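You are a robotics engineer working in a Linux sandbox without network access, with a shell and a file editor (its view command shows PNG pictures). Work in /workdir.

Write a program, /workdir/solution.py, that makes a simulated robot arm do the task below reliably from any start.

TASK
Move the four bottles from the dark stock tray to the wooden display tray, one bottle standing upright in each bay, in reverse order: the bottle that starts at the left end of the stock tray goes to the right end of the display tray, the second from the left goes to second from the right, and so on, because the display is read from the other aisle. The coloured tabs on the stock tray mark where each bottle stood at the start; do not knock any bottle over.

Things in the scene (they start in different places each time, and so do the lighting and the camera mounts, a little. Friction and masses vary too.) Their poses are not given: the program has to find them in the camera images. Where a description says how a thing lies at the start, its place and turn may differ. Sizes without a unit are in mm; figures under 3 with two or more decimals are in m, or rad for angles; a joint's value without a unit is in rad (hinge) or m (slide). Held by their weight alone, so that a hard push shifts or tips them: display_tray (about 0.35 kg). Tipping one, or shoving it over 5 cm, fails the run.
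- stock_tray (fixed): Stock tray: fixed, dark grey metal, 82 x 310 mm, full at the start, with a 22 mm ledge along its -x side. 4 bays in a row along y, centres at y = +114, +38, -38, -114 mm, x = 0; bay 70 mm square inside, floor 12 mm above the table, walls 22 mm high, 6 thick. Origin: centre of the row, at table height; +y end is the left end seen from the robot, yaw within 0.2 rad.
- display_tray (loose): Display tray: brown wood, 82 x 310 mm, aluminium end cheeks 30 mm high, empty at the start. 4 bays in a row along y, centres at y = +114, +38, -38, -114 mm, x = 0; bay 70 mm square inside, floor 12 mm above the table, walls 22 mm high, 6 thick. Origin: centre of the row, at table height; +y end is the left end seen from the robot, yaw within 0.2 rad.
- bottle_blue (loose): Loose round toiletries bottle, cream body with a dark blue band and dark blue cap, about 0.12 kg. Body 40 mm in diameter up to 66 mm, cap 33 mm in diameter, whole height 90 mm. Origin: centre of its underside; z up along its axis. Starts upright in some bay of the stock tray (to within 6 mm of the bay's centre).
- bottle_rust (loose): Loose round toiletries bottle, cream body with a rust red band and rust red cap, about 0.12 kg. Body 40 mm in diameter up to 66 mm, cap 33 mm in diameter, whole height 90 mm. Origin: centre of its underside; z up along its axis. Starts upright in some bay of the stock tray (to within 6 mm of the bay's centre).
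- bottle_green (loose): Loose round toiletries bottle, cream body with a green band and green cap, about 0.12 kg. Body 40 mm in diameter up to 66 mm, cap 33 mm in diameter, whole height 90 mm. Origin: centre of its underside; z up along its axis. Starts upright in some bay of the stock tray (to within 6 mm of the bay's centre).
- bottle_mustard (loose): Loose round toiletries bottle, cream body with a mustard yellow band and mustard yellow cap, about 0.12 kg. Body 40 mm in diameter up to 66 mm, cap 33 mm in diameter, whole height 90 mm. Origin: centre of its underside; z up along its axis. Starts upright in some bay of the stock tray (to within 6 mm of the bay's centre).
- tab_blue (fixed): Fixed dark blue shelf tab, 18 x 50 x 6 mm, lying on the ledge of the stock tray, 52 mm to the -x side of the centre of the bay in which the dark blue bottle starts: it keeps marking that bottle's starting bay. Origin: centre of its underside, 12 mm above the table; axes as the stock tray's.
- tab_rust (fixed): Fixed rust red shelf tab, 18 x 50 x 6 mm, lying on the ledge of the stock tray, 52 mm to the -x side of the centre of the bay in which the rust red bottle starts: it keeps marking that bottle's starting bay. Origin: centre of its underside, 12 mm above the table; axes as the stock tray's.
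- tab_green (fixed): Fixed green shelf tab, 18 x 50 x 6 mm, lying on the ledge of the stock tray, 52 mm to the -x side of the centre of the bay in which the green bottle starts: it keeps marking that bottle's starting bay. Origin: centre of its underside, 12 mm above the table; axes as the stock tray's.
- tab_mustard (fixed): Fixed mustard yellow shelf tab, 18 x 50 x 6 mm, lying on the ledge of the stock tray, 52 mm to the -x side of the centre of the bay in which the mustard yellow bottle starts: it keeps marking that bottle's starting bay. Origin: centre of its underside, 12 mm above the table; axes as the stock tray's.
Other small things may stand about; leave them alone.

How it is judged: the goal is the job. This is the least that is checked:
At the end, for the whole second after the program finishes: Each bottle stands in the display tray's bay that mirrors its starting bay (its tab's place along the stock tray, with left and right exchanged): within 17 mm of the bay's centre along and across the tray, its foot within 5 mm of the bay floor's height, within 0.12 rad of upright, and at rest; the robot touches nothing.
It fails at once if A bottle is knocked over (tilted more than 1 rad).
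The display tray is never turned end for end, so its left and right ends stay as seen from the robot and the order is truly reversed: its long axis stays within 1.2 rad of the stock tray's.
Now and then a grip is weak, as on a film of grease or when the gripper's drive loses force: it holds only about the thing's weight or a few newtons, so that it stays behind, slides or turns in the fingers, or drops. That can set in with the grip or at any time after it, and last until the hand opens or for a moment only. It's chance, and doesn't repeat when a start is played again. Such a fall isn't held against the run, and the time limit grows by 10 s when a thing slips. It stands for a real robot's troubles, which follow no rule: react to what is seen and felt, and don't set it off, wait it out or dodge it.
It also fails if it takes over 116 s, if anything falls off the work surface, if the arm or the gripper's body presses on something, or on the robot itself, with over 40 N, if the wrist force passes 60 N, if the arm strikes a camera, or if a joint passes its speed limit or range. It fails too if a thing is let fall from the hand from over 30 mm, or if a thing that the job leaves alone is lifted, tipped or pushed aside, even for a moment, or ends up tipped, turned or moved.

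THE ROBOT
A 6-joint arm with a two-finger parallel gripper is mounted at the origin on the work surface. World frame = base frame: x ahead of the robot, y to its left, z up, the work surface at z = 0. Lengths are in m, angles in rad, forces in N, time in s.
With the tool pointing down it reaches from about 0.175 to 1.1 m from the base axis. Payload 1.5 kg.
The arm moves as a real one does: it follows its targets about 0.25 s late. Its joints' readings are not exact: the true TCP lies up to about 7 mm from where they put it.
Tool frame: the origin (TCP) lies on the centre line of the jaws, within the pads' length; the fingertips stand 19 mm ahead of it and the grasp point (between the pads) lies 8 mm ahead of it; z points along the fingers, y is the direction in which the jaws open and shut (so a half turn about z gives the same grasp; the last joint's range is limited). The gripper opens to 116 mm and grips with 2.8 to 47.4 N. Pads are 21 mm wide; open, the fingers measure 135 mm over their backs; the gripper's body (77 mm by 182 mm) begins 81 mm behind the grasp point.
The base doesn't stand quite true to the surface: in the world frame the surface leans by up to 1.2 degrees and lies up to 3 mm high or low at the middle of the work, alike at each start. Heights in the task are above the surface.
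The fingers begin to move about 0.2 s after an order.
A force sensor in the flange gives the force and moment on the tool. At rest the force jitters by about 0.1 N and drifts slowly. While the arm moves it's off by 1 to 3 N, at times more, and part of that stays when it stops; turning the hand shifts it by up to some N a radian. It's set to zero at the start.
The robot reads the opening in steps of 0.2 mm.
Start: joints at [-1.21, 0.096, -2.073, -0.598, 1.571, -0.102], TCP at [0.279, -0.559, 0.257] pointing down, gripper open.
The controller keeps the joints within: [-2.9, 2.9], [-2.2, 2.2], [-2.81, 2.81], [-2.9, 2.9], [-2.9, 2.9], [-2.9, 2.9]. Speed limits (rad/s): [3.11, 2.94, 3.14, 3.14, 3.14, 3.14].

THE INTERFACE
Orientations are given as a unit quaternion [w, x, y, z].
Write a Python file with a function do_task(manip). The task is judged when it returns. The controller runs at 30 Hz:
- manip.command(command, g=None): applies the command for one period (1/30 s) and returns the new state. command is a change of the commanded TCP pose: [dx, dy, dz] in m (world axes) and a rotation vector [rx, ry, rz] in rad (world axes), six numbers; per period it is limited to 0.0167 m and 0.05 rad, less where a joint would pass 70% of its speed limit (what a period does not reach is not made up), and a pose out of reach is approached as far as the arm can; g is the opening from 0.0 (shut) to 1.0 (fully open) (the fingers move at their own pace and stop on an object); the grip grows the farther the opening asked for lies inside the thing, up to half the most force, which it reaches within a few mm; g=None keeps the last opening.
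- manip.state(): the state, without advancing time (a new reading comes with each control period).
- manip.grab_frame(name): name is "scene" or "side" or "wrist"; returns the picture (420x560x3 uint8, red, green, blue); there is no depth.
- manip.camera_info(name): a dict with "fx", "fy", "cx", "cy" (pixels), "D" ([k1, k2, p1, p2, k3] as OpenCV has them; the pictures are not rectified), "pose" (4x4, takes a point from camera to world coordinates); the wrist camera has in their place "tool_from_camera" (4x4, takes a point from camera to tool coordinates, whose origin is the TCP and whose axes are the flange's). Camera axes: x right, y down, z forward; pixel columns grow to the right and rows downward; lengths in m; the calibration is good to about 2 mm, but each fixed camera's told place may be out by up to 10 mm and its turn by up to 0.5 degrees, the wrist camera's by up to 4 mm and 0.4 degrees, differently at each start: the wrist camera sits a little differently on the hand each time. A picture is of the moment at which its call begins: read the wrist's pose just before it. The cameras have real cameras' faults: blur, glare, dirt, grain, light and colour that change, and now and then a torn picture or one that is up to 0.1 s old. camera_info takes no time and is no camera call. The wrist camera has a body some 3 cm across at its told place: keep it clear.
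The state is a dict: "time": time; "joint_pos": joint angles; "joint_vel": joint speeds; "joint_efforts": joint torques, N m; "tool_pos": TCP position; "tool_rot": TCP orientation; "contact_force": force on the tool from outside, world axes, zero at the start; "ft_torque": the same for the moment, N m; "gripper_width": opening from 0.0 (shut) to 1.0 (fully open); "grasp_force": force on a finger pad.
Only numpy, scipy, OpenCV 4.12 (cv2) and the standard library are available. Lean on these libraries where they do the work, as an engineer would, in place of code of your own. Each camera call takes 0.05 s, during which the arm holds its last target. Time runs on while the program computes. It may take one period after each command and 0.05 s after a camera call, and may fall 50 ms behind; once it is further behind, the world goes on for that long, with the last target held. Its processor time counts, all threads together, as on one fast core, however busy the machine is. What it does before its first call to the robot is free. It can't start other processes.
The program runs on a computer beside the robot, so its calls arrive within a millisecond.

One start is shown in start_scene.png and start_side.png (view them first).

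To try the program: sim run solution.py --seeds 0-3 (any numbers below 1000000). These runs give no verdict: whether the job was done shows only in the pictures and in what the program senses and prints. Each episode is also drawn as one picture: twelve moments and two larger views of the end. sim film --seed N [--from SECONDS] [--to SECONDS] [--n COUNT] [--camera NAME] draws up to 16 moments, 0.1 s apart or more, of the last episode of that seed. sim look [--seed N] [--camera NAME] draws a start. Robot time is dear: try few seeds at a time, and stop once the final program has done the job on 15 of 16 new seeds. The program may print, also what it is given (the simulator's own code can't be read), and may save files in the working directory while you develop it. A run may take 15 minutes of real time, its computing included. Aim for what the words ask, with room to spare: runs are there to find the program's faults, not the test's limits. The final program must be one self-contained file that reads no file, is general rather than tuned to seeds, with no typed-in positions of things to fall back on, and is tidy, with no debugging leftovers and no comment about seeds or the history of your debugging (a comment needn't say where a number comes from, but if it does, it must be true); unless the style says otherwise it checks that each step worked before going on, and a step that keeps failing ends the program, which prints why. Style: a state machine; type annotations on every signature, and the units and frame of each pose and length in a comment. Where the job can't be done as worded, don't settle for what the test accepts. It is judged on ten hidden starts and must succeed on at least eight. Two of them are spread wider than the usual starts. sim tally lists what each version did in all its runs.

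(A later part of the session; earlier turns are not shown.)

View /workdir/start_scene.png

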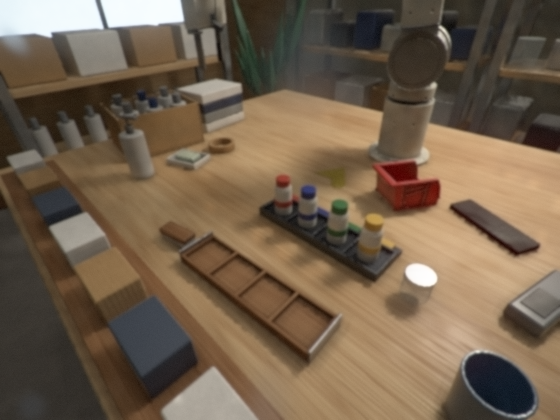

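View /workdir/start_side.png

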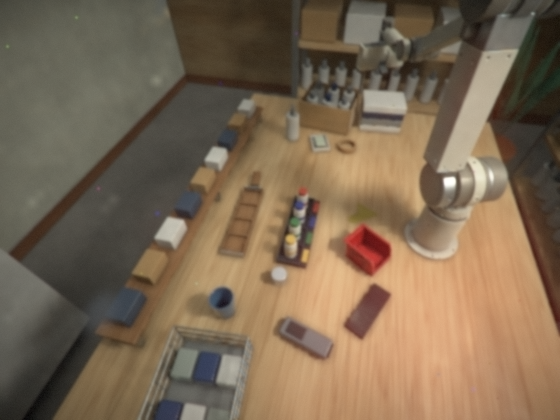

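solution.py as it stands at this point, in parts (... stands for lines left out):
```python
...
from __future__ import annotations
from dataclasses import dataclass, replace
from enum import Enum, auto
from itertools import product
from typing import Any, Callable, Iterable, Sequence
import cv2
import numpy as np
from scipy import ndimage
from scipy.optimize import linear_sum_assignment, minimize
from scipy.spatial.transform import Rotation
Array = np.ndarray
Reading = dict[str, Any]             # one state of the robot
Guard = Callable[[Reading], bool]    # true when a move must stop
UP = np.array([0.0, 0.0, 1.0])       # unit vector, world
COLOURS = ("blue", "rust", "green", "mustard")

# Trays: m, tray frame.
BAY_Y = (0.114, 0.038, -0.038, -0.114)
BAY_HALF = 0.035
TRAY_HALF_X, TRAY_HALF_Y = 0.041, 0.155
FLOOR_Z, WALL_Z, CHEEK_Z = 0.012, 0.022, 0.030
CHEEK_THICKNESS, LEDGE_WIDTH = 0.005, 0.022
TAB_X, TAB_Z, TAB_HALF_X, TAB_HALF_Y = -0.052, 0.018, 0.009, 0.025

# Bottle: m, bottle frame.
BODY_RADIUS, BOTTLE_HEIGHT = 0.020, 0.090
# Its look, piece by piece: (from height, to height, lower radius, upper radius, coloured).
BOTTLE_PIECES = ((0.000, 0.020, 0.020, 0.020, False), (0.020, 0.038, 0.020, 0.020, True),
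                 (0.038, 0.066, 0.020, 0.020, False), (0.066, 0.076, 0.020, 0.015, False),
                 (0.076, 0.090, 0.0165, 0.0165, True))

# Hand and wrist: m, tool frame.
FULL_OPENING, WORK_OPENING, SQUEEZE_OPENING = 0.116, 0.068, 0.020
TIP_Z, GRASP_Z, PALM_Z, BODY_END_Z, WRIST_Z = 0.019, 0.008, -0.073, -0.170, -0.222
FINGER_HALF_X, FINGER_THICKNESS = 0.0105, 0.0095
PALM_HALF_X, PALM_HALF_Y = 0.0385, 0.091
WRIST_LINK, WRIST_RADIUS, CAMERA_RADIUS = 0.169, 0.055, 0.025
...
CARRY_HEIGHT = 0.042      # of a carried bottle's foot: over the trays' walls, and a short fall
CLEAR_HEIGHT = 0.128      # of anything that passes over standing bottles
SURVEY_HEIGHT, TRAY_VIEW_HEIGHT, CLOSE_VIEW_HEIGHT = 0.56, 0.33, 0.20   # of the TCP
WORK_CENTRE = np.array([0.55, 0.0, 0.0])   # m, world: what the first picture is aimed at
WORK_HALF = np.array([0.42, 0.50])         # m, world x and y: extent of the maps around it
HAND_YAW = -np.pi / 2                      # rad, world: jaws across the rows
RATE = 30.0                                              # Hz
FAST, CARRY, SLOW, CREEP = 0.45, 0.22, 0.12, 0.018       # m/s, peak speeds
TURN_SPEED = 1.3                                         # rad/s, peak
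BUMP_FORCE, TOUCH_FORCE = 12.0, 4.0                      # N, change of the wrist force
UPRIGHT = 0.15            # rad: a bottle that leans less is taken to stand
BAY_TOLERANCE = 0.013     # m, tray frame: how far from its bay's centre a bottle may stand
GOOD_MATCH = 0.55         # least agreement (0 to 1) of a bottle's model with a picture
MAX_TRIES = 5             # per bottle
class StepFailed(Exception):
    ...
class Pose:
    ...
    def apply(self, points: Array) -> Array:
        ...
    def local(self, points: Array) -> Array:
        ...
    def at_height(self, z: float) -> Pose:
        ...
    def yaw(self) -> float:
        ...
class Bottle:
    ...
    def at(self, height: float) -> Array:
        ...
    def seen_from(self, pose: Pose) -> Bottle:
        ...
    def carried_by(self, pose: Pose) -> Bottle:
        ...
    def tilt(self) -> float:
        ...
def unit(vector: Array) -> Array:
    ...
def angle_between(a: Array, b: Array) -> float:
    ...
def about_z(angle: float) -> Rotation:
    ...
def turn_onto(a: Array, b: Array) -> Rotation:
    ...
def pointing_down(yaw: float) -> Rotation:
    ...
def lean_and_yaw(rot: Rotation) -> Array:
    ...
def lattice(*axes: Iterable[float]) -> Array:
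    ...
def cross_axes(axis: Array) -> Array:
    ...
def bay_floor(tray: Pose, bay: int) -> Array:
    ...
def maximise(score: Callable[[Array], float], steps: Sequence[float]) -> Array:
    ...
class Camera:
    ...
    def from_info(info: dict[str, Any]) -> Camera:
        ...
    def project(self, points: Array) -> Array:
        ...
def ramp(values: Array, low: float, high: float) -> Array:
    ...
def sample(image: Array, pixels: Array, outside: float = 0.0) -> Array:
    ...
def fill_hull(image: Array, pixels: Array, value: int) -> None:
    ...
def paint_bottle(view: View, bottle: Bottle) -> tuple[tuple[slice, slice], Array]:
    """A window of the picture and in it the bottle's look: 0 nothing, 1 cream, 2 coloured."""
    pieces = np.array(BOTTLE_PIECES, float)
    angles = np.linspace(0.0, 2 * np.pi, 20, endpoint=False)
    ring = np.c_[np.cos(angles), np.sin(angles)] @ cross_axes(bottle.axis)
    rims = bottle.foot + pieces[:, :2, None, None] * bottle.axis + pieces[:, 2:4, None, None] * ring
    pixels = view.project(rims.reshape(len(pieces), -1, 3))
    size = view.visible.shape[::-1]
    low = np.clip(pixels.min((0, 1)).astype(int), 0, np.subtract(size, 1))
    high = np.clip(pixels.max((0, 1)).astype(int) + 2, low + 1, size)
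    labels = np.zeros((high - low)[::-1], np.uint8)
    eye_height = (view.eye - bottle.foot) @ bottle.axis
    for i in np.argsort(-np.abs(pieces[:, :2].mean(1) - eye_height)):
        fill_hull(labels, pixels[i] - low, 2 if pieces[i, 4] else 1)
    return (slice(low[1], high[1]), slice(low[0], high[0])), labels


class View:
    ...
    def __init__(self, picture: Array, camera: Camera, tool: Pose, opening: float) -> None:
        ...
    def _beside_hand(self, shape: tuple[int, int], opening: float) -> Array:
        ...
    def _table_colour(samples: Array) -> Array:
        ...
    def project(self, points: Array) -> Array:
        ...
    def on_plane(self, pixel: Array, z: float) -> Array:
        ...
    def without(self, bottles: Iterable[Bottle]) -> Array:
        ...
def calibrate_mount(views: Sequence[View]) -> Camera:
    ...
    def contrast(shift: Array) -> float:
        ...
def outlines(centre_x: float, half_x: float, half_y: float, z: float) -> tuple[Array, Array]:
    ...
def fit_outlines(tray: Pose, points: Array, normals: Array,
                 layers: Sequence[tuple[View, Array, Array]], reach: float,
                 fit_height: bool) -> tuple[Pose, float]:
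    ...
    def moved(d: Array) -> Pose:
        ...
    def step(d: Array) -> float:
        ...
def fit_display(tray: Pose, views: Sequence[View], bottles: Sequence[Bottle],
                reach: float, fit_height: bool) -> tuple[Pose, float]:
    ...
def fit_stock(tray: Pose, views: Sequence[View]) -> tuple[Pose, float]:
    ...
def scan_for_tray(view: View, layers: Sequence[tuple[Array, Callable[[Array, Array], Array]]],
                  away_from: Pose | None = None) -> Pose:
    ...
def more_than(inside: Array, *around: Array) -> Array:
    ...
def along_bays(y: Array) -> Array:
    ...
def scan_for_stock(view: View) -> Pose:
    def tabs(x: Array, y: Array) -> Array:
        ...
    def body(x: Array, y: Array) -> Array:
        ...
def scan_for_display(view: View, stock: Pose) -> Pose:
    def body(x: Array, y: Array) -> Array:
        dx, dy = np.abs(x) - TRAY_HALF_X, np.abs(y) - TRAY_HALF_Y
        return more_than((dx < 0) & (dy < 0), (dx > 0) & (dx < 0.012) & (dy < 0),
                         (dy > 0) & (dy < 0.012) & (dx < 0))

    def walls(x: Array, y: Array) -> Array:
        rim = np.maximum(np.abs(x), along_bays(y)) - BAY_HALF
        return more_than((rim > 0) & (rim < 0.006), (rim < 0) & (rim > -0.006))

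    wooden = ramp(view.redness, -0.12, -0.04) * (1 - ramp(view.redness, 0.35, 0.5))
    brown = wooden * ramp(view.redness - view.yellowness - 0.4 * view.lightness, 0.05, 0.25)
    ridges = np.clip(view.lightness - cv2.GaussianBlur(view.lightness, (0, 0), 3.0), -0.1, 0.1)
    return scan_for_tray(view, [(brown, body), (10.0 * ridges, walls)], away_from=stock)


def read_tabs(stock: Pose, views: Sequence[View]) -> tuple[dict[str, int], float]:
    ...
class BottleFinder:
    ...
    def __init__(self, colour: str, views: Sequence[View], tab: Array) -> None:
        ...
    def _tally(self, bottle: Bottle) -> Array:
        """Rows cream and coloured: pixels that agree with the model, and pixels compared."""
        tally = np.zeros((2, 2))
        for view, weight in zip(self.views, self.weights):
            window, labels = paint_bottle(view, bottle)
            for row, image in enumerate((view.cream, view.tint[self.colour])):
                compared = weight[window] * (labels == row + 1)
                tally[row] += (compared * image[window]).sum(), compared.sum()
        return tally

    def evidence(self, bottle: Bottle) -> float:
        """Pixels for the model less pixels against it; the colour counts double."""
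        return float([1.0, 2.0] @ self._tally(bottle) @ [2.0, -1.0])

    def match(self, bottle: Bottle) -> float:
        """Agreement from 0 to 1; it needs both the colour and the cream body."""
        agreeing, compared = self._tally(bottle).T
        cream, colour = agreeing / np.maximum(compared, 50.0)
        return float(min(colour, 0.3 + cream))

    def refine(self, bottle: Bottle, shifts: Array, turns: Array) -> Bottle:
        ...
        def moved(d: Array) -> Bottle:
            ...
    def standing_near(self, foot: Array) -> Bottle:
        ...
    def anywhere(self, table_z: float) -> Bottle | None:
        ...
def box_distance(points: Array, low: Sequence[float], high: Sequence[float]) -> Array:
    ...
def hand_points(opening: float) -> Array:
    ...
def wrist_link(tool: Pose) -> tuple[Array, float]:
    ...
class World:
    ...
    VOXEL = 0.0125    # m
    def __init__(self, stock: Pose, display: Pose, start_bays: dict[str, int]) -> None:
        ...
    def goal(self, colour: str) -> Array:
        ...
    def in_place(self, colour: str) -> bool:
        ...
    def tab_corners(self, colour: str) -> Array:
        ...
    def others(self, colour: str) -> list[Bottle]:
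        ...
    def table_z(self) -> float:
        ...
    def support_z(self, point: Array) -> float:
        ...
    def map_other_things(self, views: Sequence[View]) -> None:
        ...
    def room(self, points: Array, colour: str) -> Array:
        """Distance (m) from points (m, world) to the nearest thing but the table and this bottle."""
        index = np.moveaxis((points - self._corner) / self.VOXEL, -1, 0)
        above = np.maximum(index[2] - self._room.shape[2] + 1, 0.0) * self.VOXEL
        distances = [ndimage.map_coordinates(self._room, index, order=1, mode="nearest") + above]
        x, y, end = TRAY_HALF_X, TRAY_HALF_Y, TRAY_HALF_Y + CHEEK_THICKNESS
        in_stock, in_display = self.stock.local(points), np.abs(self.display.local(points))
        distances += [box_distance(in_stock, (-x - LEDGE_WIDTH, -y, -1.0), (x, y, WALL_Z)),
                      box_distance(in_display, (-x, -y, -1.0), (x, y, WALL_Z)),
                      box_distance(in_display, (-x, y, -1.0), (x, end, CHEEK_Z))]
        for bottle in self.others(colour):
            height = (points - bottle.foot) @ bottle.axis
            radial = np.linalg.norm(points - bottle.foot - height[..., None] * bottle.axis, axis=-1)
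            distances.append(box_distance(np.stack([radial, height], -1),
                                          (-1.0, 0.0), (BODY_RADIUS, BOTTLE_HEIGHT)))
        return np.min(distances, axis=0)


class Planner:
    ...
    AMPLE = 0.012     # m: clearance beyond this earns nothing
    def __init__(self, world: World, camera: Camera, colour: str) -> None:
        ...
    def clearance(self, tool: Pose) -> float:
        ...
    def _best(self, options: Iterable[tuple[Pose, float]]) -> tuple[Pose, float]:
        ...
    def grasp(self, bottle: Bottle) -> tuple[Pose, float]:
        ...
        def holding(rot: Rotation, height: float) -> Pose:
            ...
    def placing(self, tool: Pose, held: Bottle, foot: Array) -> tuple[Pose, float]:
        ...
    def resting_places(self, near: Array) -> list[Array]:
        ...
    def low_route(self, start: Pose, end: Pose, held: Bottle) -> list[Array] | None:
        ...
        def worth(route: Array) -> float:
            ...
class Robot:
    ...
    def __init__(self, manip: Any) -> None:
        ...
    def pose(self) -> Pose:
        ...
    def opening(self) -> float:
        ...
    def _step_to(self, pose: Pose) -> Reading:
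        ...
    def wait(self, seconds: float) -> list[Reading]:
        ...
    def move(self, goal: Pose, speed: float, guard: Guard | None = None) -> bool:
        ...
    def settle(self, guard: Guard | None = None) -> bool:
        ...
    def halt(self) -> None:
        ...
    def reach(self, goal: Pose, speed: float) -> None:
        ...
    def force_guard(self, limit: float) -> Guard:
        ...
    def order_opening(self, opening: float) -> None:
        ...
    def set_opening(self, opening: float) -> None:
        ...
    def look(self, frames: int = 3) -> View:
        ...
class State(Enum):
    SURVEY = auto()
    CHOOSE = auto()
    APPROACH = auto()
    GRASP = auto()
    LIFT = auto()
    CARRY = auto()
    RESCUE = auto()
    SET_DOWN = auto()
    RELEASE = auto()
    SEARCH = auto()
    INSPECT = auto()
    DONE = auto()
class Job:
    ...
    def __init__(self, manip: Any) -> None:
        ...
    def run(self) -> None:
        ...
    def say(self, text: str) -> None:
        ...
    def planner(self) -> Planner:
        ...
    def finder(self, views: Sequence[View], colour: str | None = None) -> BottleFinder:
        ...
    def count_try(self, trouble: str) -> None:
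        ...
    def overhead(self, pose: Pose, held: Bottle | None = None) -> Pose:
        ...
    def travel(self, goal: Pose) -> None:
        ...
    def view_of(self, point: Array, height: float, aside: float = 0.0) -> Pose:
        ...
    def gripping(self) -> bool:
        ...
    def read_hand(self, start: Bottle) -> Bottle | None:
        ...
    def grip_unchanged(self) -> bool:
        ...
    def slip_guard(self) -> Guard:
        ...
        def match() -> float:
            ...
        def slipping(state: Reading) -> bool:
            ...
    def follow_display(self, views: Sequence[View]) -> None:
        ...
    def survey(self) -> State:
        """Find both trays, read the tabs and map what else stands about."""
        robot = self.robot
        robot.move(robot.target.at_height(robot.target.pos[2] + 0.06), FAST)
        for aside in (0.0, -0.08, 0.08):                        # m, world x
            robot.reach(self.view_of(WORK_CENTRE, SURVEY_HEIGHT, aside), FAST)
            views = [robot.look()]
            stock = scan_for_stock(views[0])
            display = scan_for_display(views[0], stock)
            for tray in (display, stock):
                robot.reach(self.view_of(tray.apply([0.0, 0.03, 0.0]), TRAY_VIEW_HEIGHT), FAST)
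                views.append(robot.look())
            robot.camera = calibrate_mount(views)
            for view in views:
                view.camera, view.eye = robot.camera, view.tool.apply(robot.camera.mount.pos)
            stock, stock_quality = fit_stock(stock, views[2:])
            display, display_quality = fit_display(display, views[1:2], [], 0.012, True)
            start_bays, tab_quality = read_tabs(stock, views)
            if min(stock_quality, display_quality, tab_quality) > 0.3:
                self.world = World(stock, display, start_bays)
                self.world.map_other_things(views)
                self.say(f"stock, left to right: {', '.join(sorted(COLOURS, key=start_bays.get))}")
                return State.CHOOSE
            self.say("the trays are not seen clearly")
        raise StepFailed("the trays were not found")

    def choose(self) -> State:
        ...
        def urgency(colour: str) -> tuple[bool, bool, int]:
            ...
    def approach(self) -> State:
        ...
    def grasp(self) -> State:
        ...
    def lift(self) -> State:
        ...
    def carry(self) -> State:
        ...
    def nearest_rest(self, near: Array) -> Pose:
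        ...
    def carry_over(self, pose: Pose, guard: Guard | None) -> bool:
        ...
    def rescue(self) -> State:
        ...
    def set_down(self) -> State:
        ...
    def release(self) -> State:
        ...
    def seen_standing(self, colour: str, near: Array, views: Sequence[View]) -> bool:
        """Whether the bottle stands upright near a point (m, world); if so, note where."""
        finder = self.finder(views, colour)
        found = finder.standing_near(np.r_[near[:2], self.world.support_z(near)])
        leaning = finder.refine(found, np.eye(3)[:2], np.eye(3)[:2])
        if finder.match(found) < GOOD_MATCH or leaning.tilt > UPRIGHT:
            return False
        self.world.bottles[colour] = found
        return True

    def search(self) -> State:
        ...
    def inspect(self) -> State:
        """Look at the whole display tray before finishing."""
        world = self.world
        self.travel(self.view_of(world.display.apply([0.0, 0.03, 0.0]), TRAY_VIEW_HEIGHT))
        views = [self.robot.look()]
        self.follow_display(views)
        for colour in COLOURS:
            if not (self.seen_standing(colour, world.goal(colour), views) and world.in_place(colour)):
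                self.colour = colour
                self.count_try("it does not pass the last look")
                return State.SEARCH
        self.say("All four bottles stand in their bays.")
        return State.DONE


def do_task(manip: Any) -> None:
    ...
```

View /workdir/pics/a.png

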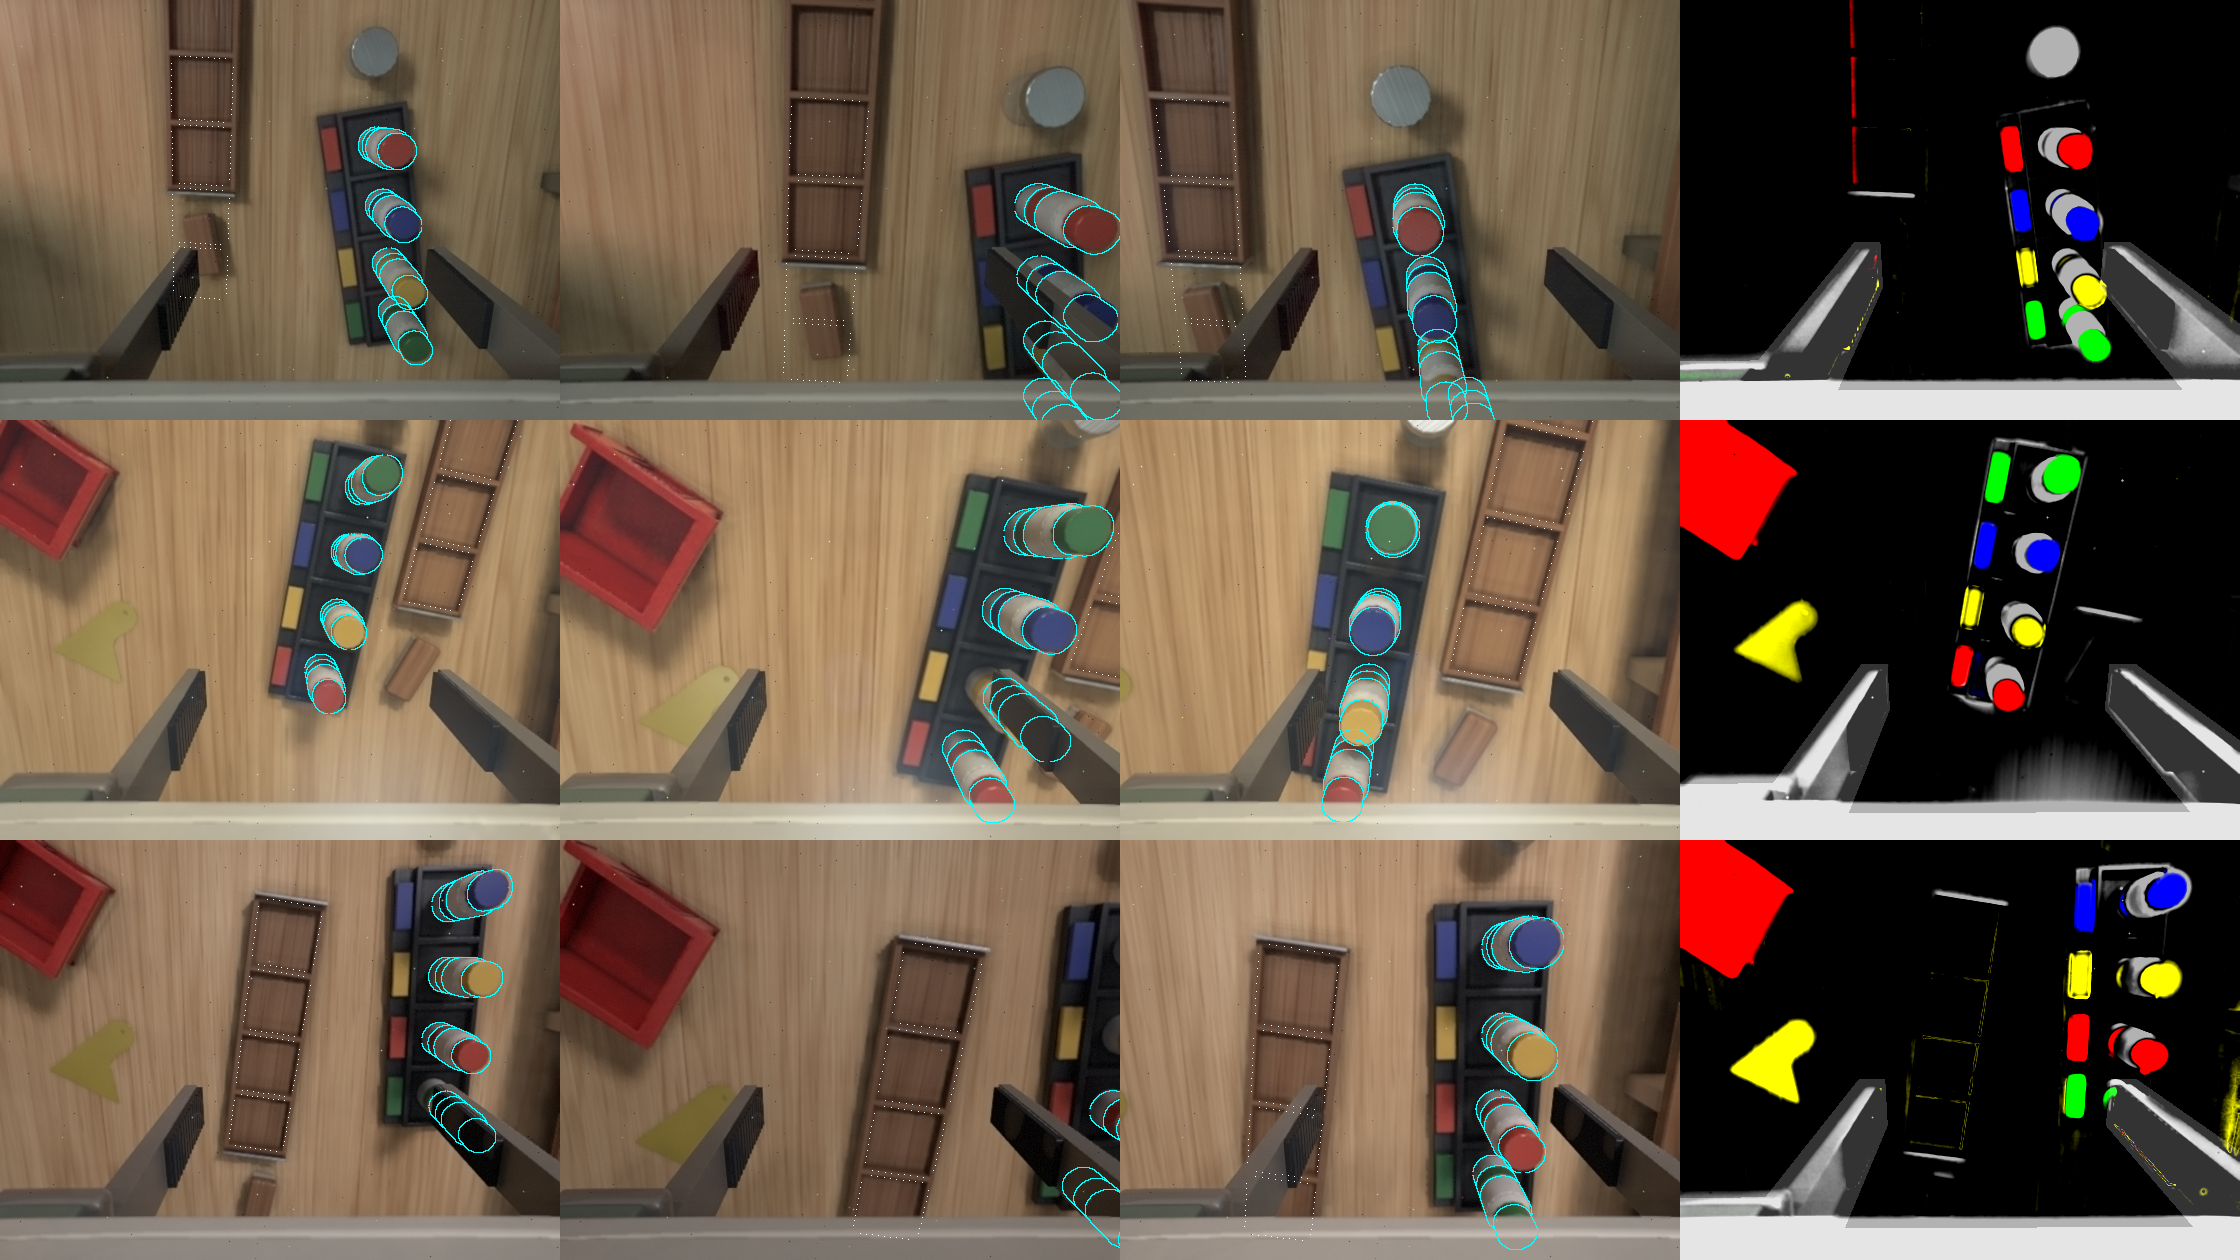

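```bash
cd /workdir; python3 - <<'E'
s=open('solution.py').read()
def rep(a,b):
    global s
    assert s.count(a)==1,(s.count(a),a); s=s.replace(a,b)
rep('''# Its look, piece by piece: (from height, to height, lower radius, upper radius, coloured).
BOTTLE_PIECES = ((0.000, 0.020, 0.020, 0.020, False), (0.020, 0.038, 0.020, 0.020, True),
                 (0.038, 0.066, 0.020, 0.020, False), (0.066, 0.076, 0.020, 0.015, False),
                 (0.076, 0.090, 0.0165, 0.0165, True))''','''BODY, BAND, CAP = 1, 2, 3
# Its look, piece by piece: (from height, to height, lower radius, upper radius, label).
BOTTLE_PIECES = np.array([
    (0.000, 0.022, 0.020, 0.020, BODY), (0.022, 0.038, 0.020, 0.020, BAND),
    (0.038, 0.066, 0.020, 0.020, BODY), (0.066, 0.077, 0.020, 0.015, BODY),
    (0.077, 0.090, 0.0165, 0.0165, CAP)])''')
rep('''and in it the bottle's look: 0 nothing, 1 cream, 2 coloured."""
    pieces = np.array(BOTTLE_PIECES, float)''','''and, in it, the labels of the bottle's pieces (0 beside it)."""
    pieces = BOTTLE_PIECES''')
rep("2 if pieces[i, 4] else 1","int(pieces[i, 4])")
rep('''        """Rows cream and coloured: pixels that agree with the model, and pixels compared."""
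        tally = np.zeros((2, 2))
        for view, weight in zip(self.views, self.weights):
            window, labels = paint_bottle(view, bottle)
            for row, image in enumerate((view.cream, view.tint[self.colour])):
                compared = weight[window] * (labels == row + 1)
                tally[row] += (compared * image[window]).sum(), compared.sum()
        return tally''','''        """Rows body, band and cap: pixels that agree with the model, and pixels compared."""
        tally = np.zeros((3, 2))
        for view, weight in zip(self.views, self.weights):
            window, labels = paint_bottle(view, bottle)
            cream, tint = view.cream[window], view.tint[self.colour][window]
            band = np.maximum(tint, 0.6 * cream)       # seen at a slant it blurs into the cream
            for row, (label, image) in enumerate(((BODY, cream), (BAND, band), (CAP, tint))):
                compared = weight[window] * (labels == label)
                tally[row] += (compared * image).sum(), compared.sum()
        return tally''')
rep('''the colour counts double."""
        return float([1.0, 2.0] @''','''the cap counts double."""
        return float([1.0, 1.0, 2.0] @''')
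rep('''needs both the colour and the cream body."""''','''needs both the coloured cap and the cream body."""''')
rep('''        cream, colour = agreeing / np.maximum(compared, 50.0)
        return float(min(colour, 0.3 + cream))''','''        body, _, cap = agreeing / np.maximum(compared, 50.0)
        return float(min(cap, 0.35 + body))''')
rep('''    wooden = ramp(view.redness, -0.12''','''    def cheeks(x: Array, y: Array) -> Array:
        beyond = np.where(np.abs(x) < BAY_HALF, np.abs(np.abs(y) - CHEEK_Y), 1.0)
        return more_than(beyond < 0.004, (beyond > 0.007) & (beyond < 0.013))

    wooden = ramp(view.redness, -0.12''')
rep('''    return scan_for_tray(view, [(brown, body), (10.0 * ridges, walls)], away_from=stock)
''','''    return scan_for_tray(view, [(brown, body), (5.0 * ridges, walls), (view.cream, cheeks)], stock)


def cheeks_shown(display: Pose, views: Sequence[View]) -> float:
    """How plainly (0 to 1) both end cheeks show: it tells that the fit is not off by a bay."""
    across = np.linspace(-0.005, 0.005, 7)                      # m, tray frame
    points = display.apply(lattice(np.linspace(-0.03, 0.03, 9), np.r_[across - CHEEK_Y,
                                   across + CHEEK_Y], [CHEEK_Z])).reshape(9, 2, 7, 3)
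    shown = [sample(ramp(-v.redness - v.yellowness, 0.08, 0.2) * v.visible, v.project(points))
             for v in views]
    return float(np.max(shown, axis=3).mean(1).max(0).min())
''')
rep("CHEEK_THICKNESS, LEDGE_WIDTH = 0.005, 0.022","CHEEK_Y, LEDGE_WIDTH = 0.157, 0.022")
rep("TRAY_HALF_Y + CHEEK_THICKNESS","CHEEK_Y + 0.003")
rep("fit_stock(stock, views[2:])","fit_stock(stock, views)")
rep("fit_display(display, views[1:2], [], 0.012, True)","fit_display(display, views, [], 0.012, True)")
rep("if min(stock_quality, display_quality, tab_quality) > 0.3:","if min(stock_quality, display_quality, tab_quality, cheeks_shown(display, views)) > 0.3:")
rep('''        """Whether the bottle stands upright near a point (m, world); if so, note where."""
        finder = self.finder(views, colour)
        found = finder.standing_near(np.r_[near[:2], self.world.support_z(near)])
        leaning = finder.refine(found, np.eye(3)[:2], np.eye(3)[:2])
        if finder.match(found) < GOOD_MATCH or leaning.tilt > UPRIGHT:
            return False''','''        """Whether the bottle stands where it was left (m, world); a lean would shift its cap."""
        finder = self.finder(views, colour)
        found = finder.standing_near(np.r_[near[:2], self.world.support_z(near)])
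        if finder.match(found) < GOOD_MATCH or np.linalg.norm((found.foot - near)[:2]) > 0.009:
            return False''')
rep("self.seen_standing(colour, world.goal(colour), views) and world.in_place(colour)):","self.seen_standing(colour, world.bottles[colour].foot, views)\n                    and world.in_place(colour)):")
open('solution.py','w').write(s)
E
cat > dev/h.py <<'E'
# logging harness around solution.py
import sys,pickle,os,time,traceback
sys.path.insert(0,'/workdir')
import numpy as np, solution as S
np.set_printoptions(precision=4,suppress=True,linewidth=170)
FAULT=None
class M:
    def __init__(s,m): s.m=m;s.log=[];s.frames=[];s.st='';s.hook=None
    def command(s,c,g=None):
        if s.hook: g=s.hook(s,g)
        r=s.m.command(c,g);s.log.append((s.st,r));return r
    def state(s): return s.m.state()
    def camera_info(s,n): return s.m.camera_info(n)
    def grab_frame(s,n):
        st=s.m.state();f=s.m.grab_frame(n);s.frames.append((s.st,st,f));return f
def run(manip,hook=None,verbose=True):
    m=M(manip);m.hook=hook;job=S.Job(m);m.job=job;ev=[]
    def wrap(name):
        f=getattr(job,name)
        def g():
            m.st=name;t=m.state()['time'];r=f();ev.append((name,t,getattr(job,'colour',None),len(m.frames)))
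            x=''
            if name=='survey':
                w=job.world;x=f'stock {w.stock.pos} {w.stock.yaw:.3f} disp {w.display.pos} {w.display.yaw:.3f} mount {job.robot.camera.mount.pos-S.Camera.from_info(m.camera_info("wrist")).mount.pos}'
            if name=='approach': x=f'{job.world.bottles[job.colour].foot} lean {S.lean_and_yaw(job.pose.rot)}'
            if name in('grasp','rescue') and hasattr(job,'seen'): x=f'held {job.held.foot} seen {job.seen.foot} {job.seen.axis} w {job.robot.opening:.4f} f {m.state()["grasp_force"]:.1f}'
            if name=='set_down': x=f'dz {job.robot.pose.pos[2]-job.pose.pos[2]:.4f}'
            if name=='release': x=f'off {job.world.bottles[job.colour].foot-job.world.goal(job.colour)} disp {job.world.display.pos}'
            if verbose and (x or name in('carry','lift')): print(f'   [{t:.1f}-{m.state()["time"]:.1f}] {name}->{r.name} {x}')
            return r
        setattr(job,name,g)
    for n in 'survey choose approach grasp lift carry rescue set_down release search inspect'.split(): wrap(n)
    try: job.run()
    except Exception: print(traceback.format_exc())
    finally:
        tag=int(abs(manip.camera_info('scene')['pose'][0,3])*1e5);print('tag',tag)
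        pickle.dump(dict(info=manip.camera_info('wrist'),log=m.log,frames=m.frames,ev=ev),open(f'/workdir/data/r_{tag}.pk','wb'))
def do_task(manip): run(manip)
E
sim run dev/h.py --seeds 1-2
```

```text
seed 1: ran (18.74 s, 1.66 s of it while the program computed)
  peaks (forces smoothed over 0.04 s; joint_speed as a share of its limit): {'wrist_N': 1.4, 'joint_speed': 0.38}
  printed:
      6.8 s  the trays are not seen clearly
     12.0 s  the trays are not seen clearly
     17.4 s  the trays are not seen clearly
     17.4 s  Stopped in SURVEY: the trays were not found.
    tag 88220
seed 2: ran (8.07 s, 0.79 s of it while the program computed)
  peaks (forces smoothed over 0.04 s; joint_speed as a share of its limit): {'wrist_N': 1.42, 'joint_speed': 0.38}
  printed:
      6.8 s  stock, left to right: green, blue, mustard, rust
       [0.0-6.8] survey->CHOOSE stock [ 0.5506  0.0172 -0.0066] -0.179 disp [ 0.6867  0.1379 -0.0046] -0.191 mount [ 0.0038 -0.0017  0.0011]
      6.8 s  Stopped in APPROACH: there is no room for the hand at the rust bottle.
    tag 89553
seed 1 drawn, picture: /workdir/pics/film_6_1.png
seed 2 drawn, picture: /workdir/pics/film_6_2.png
2 run
```

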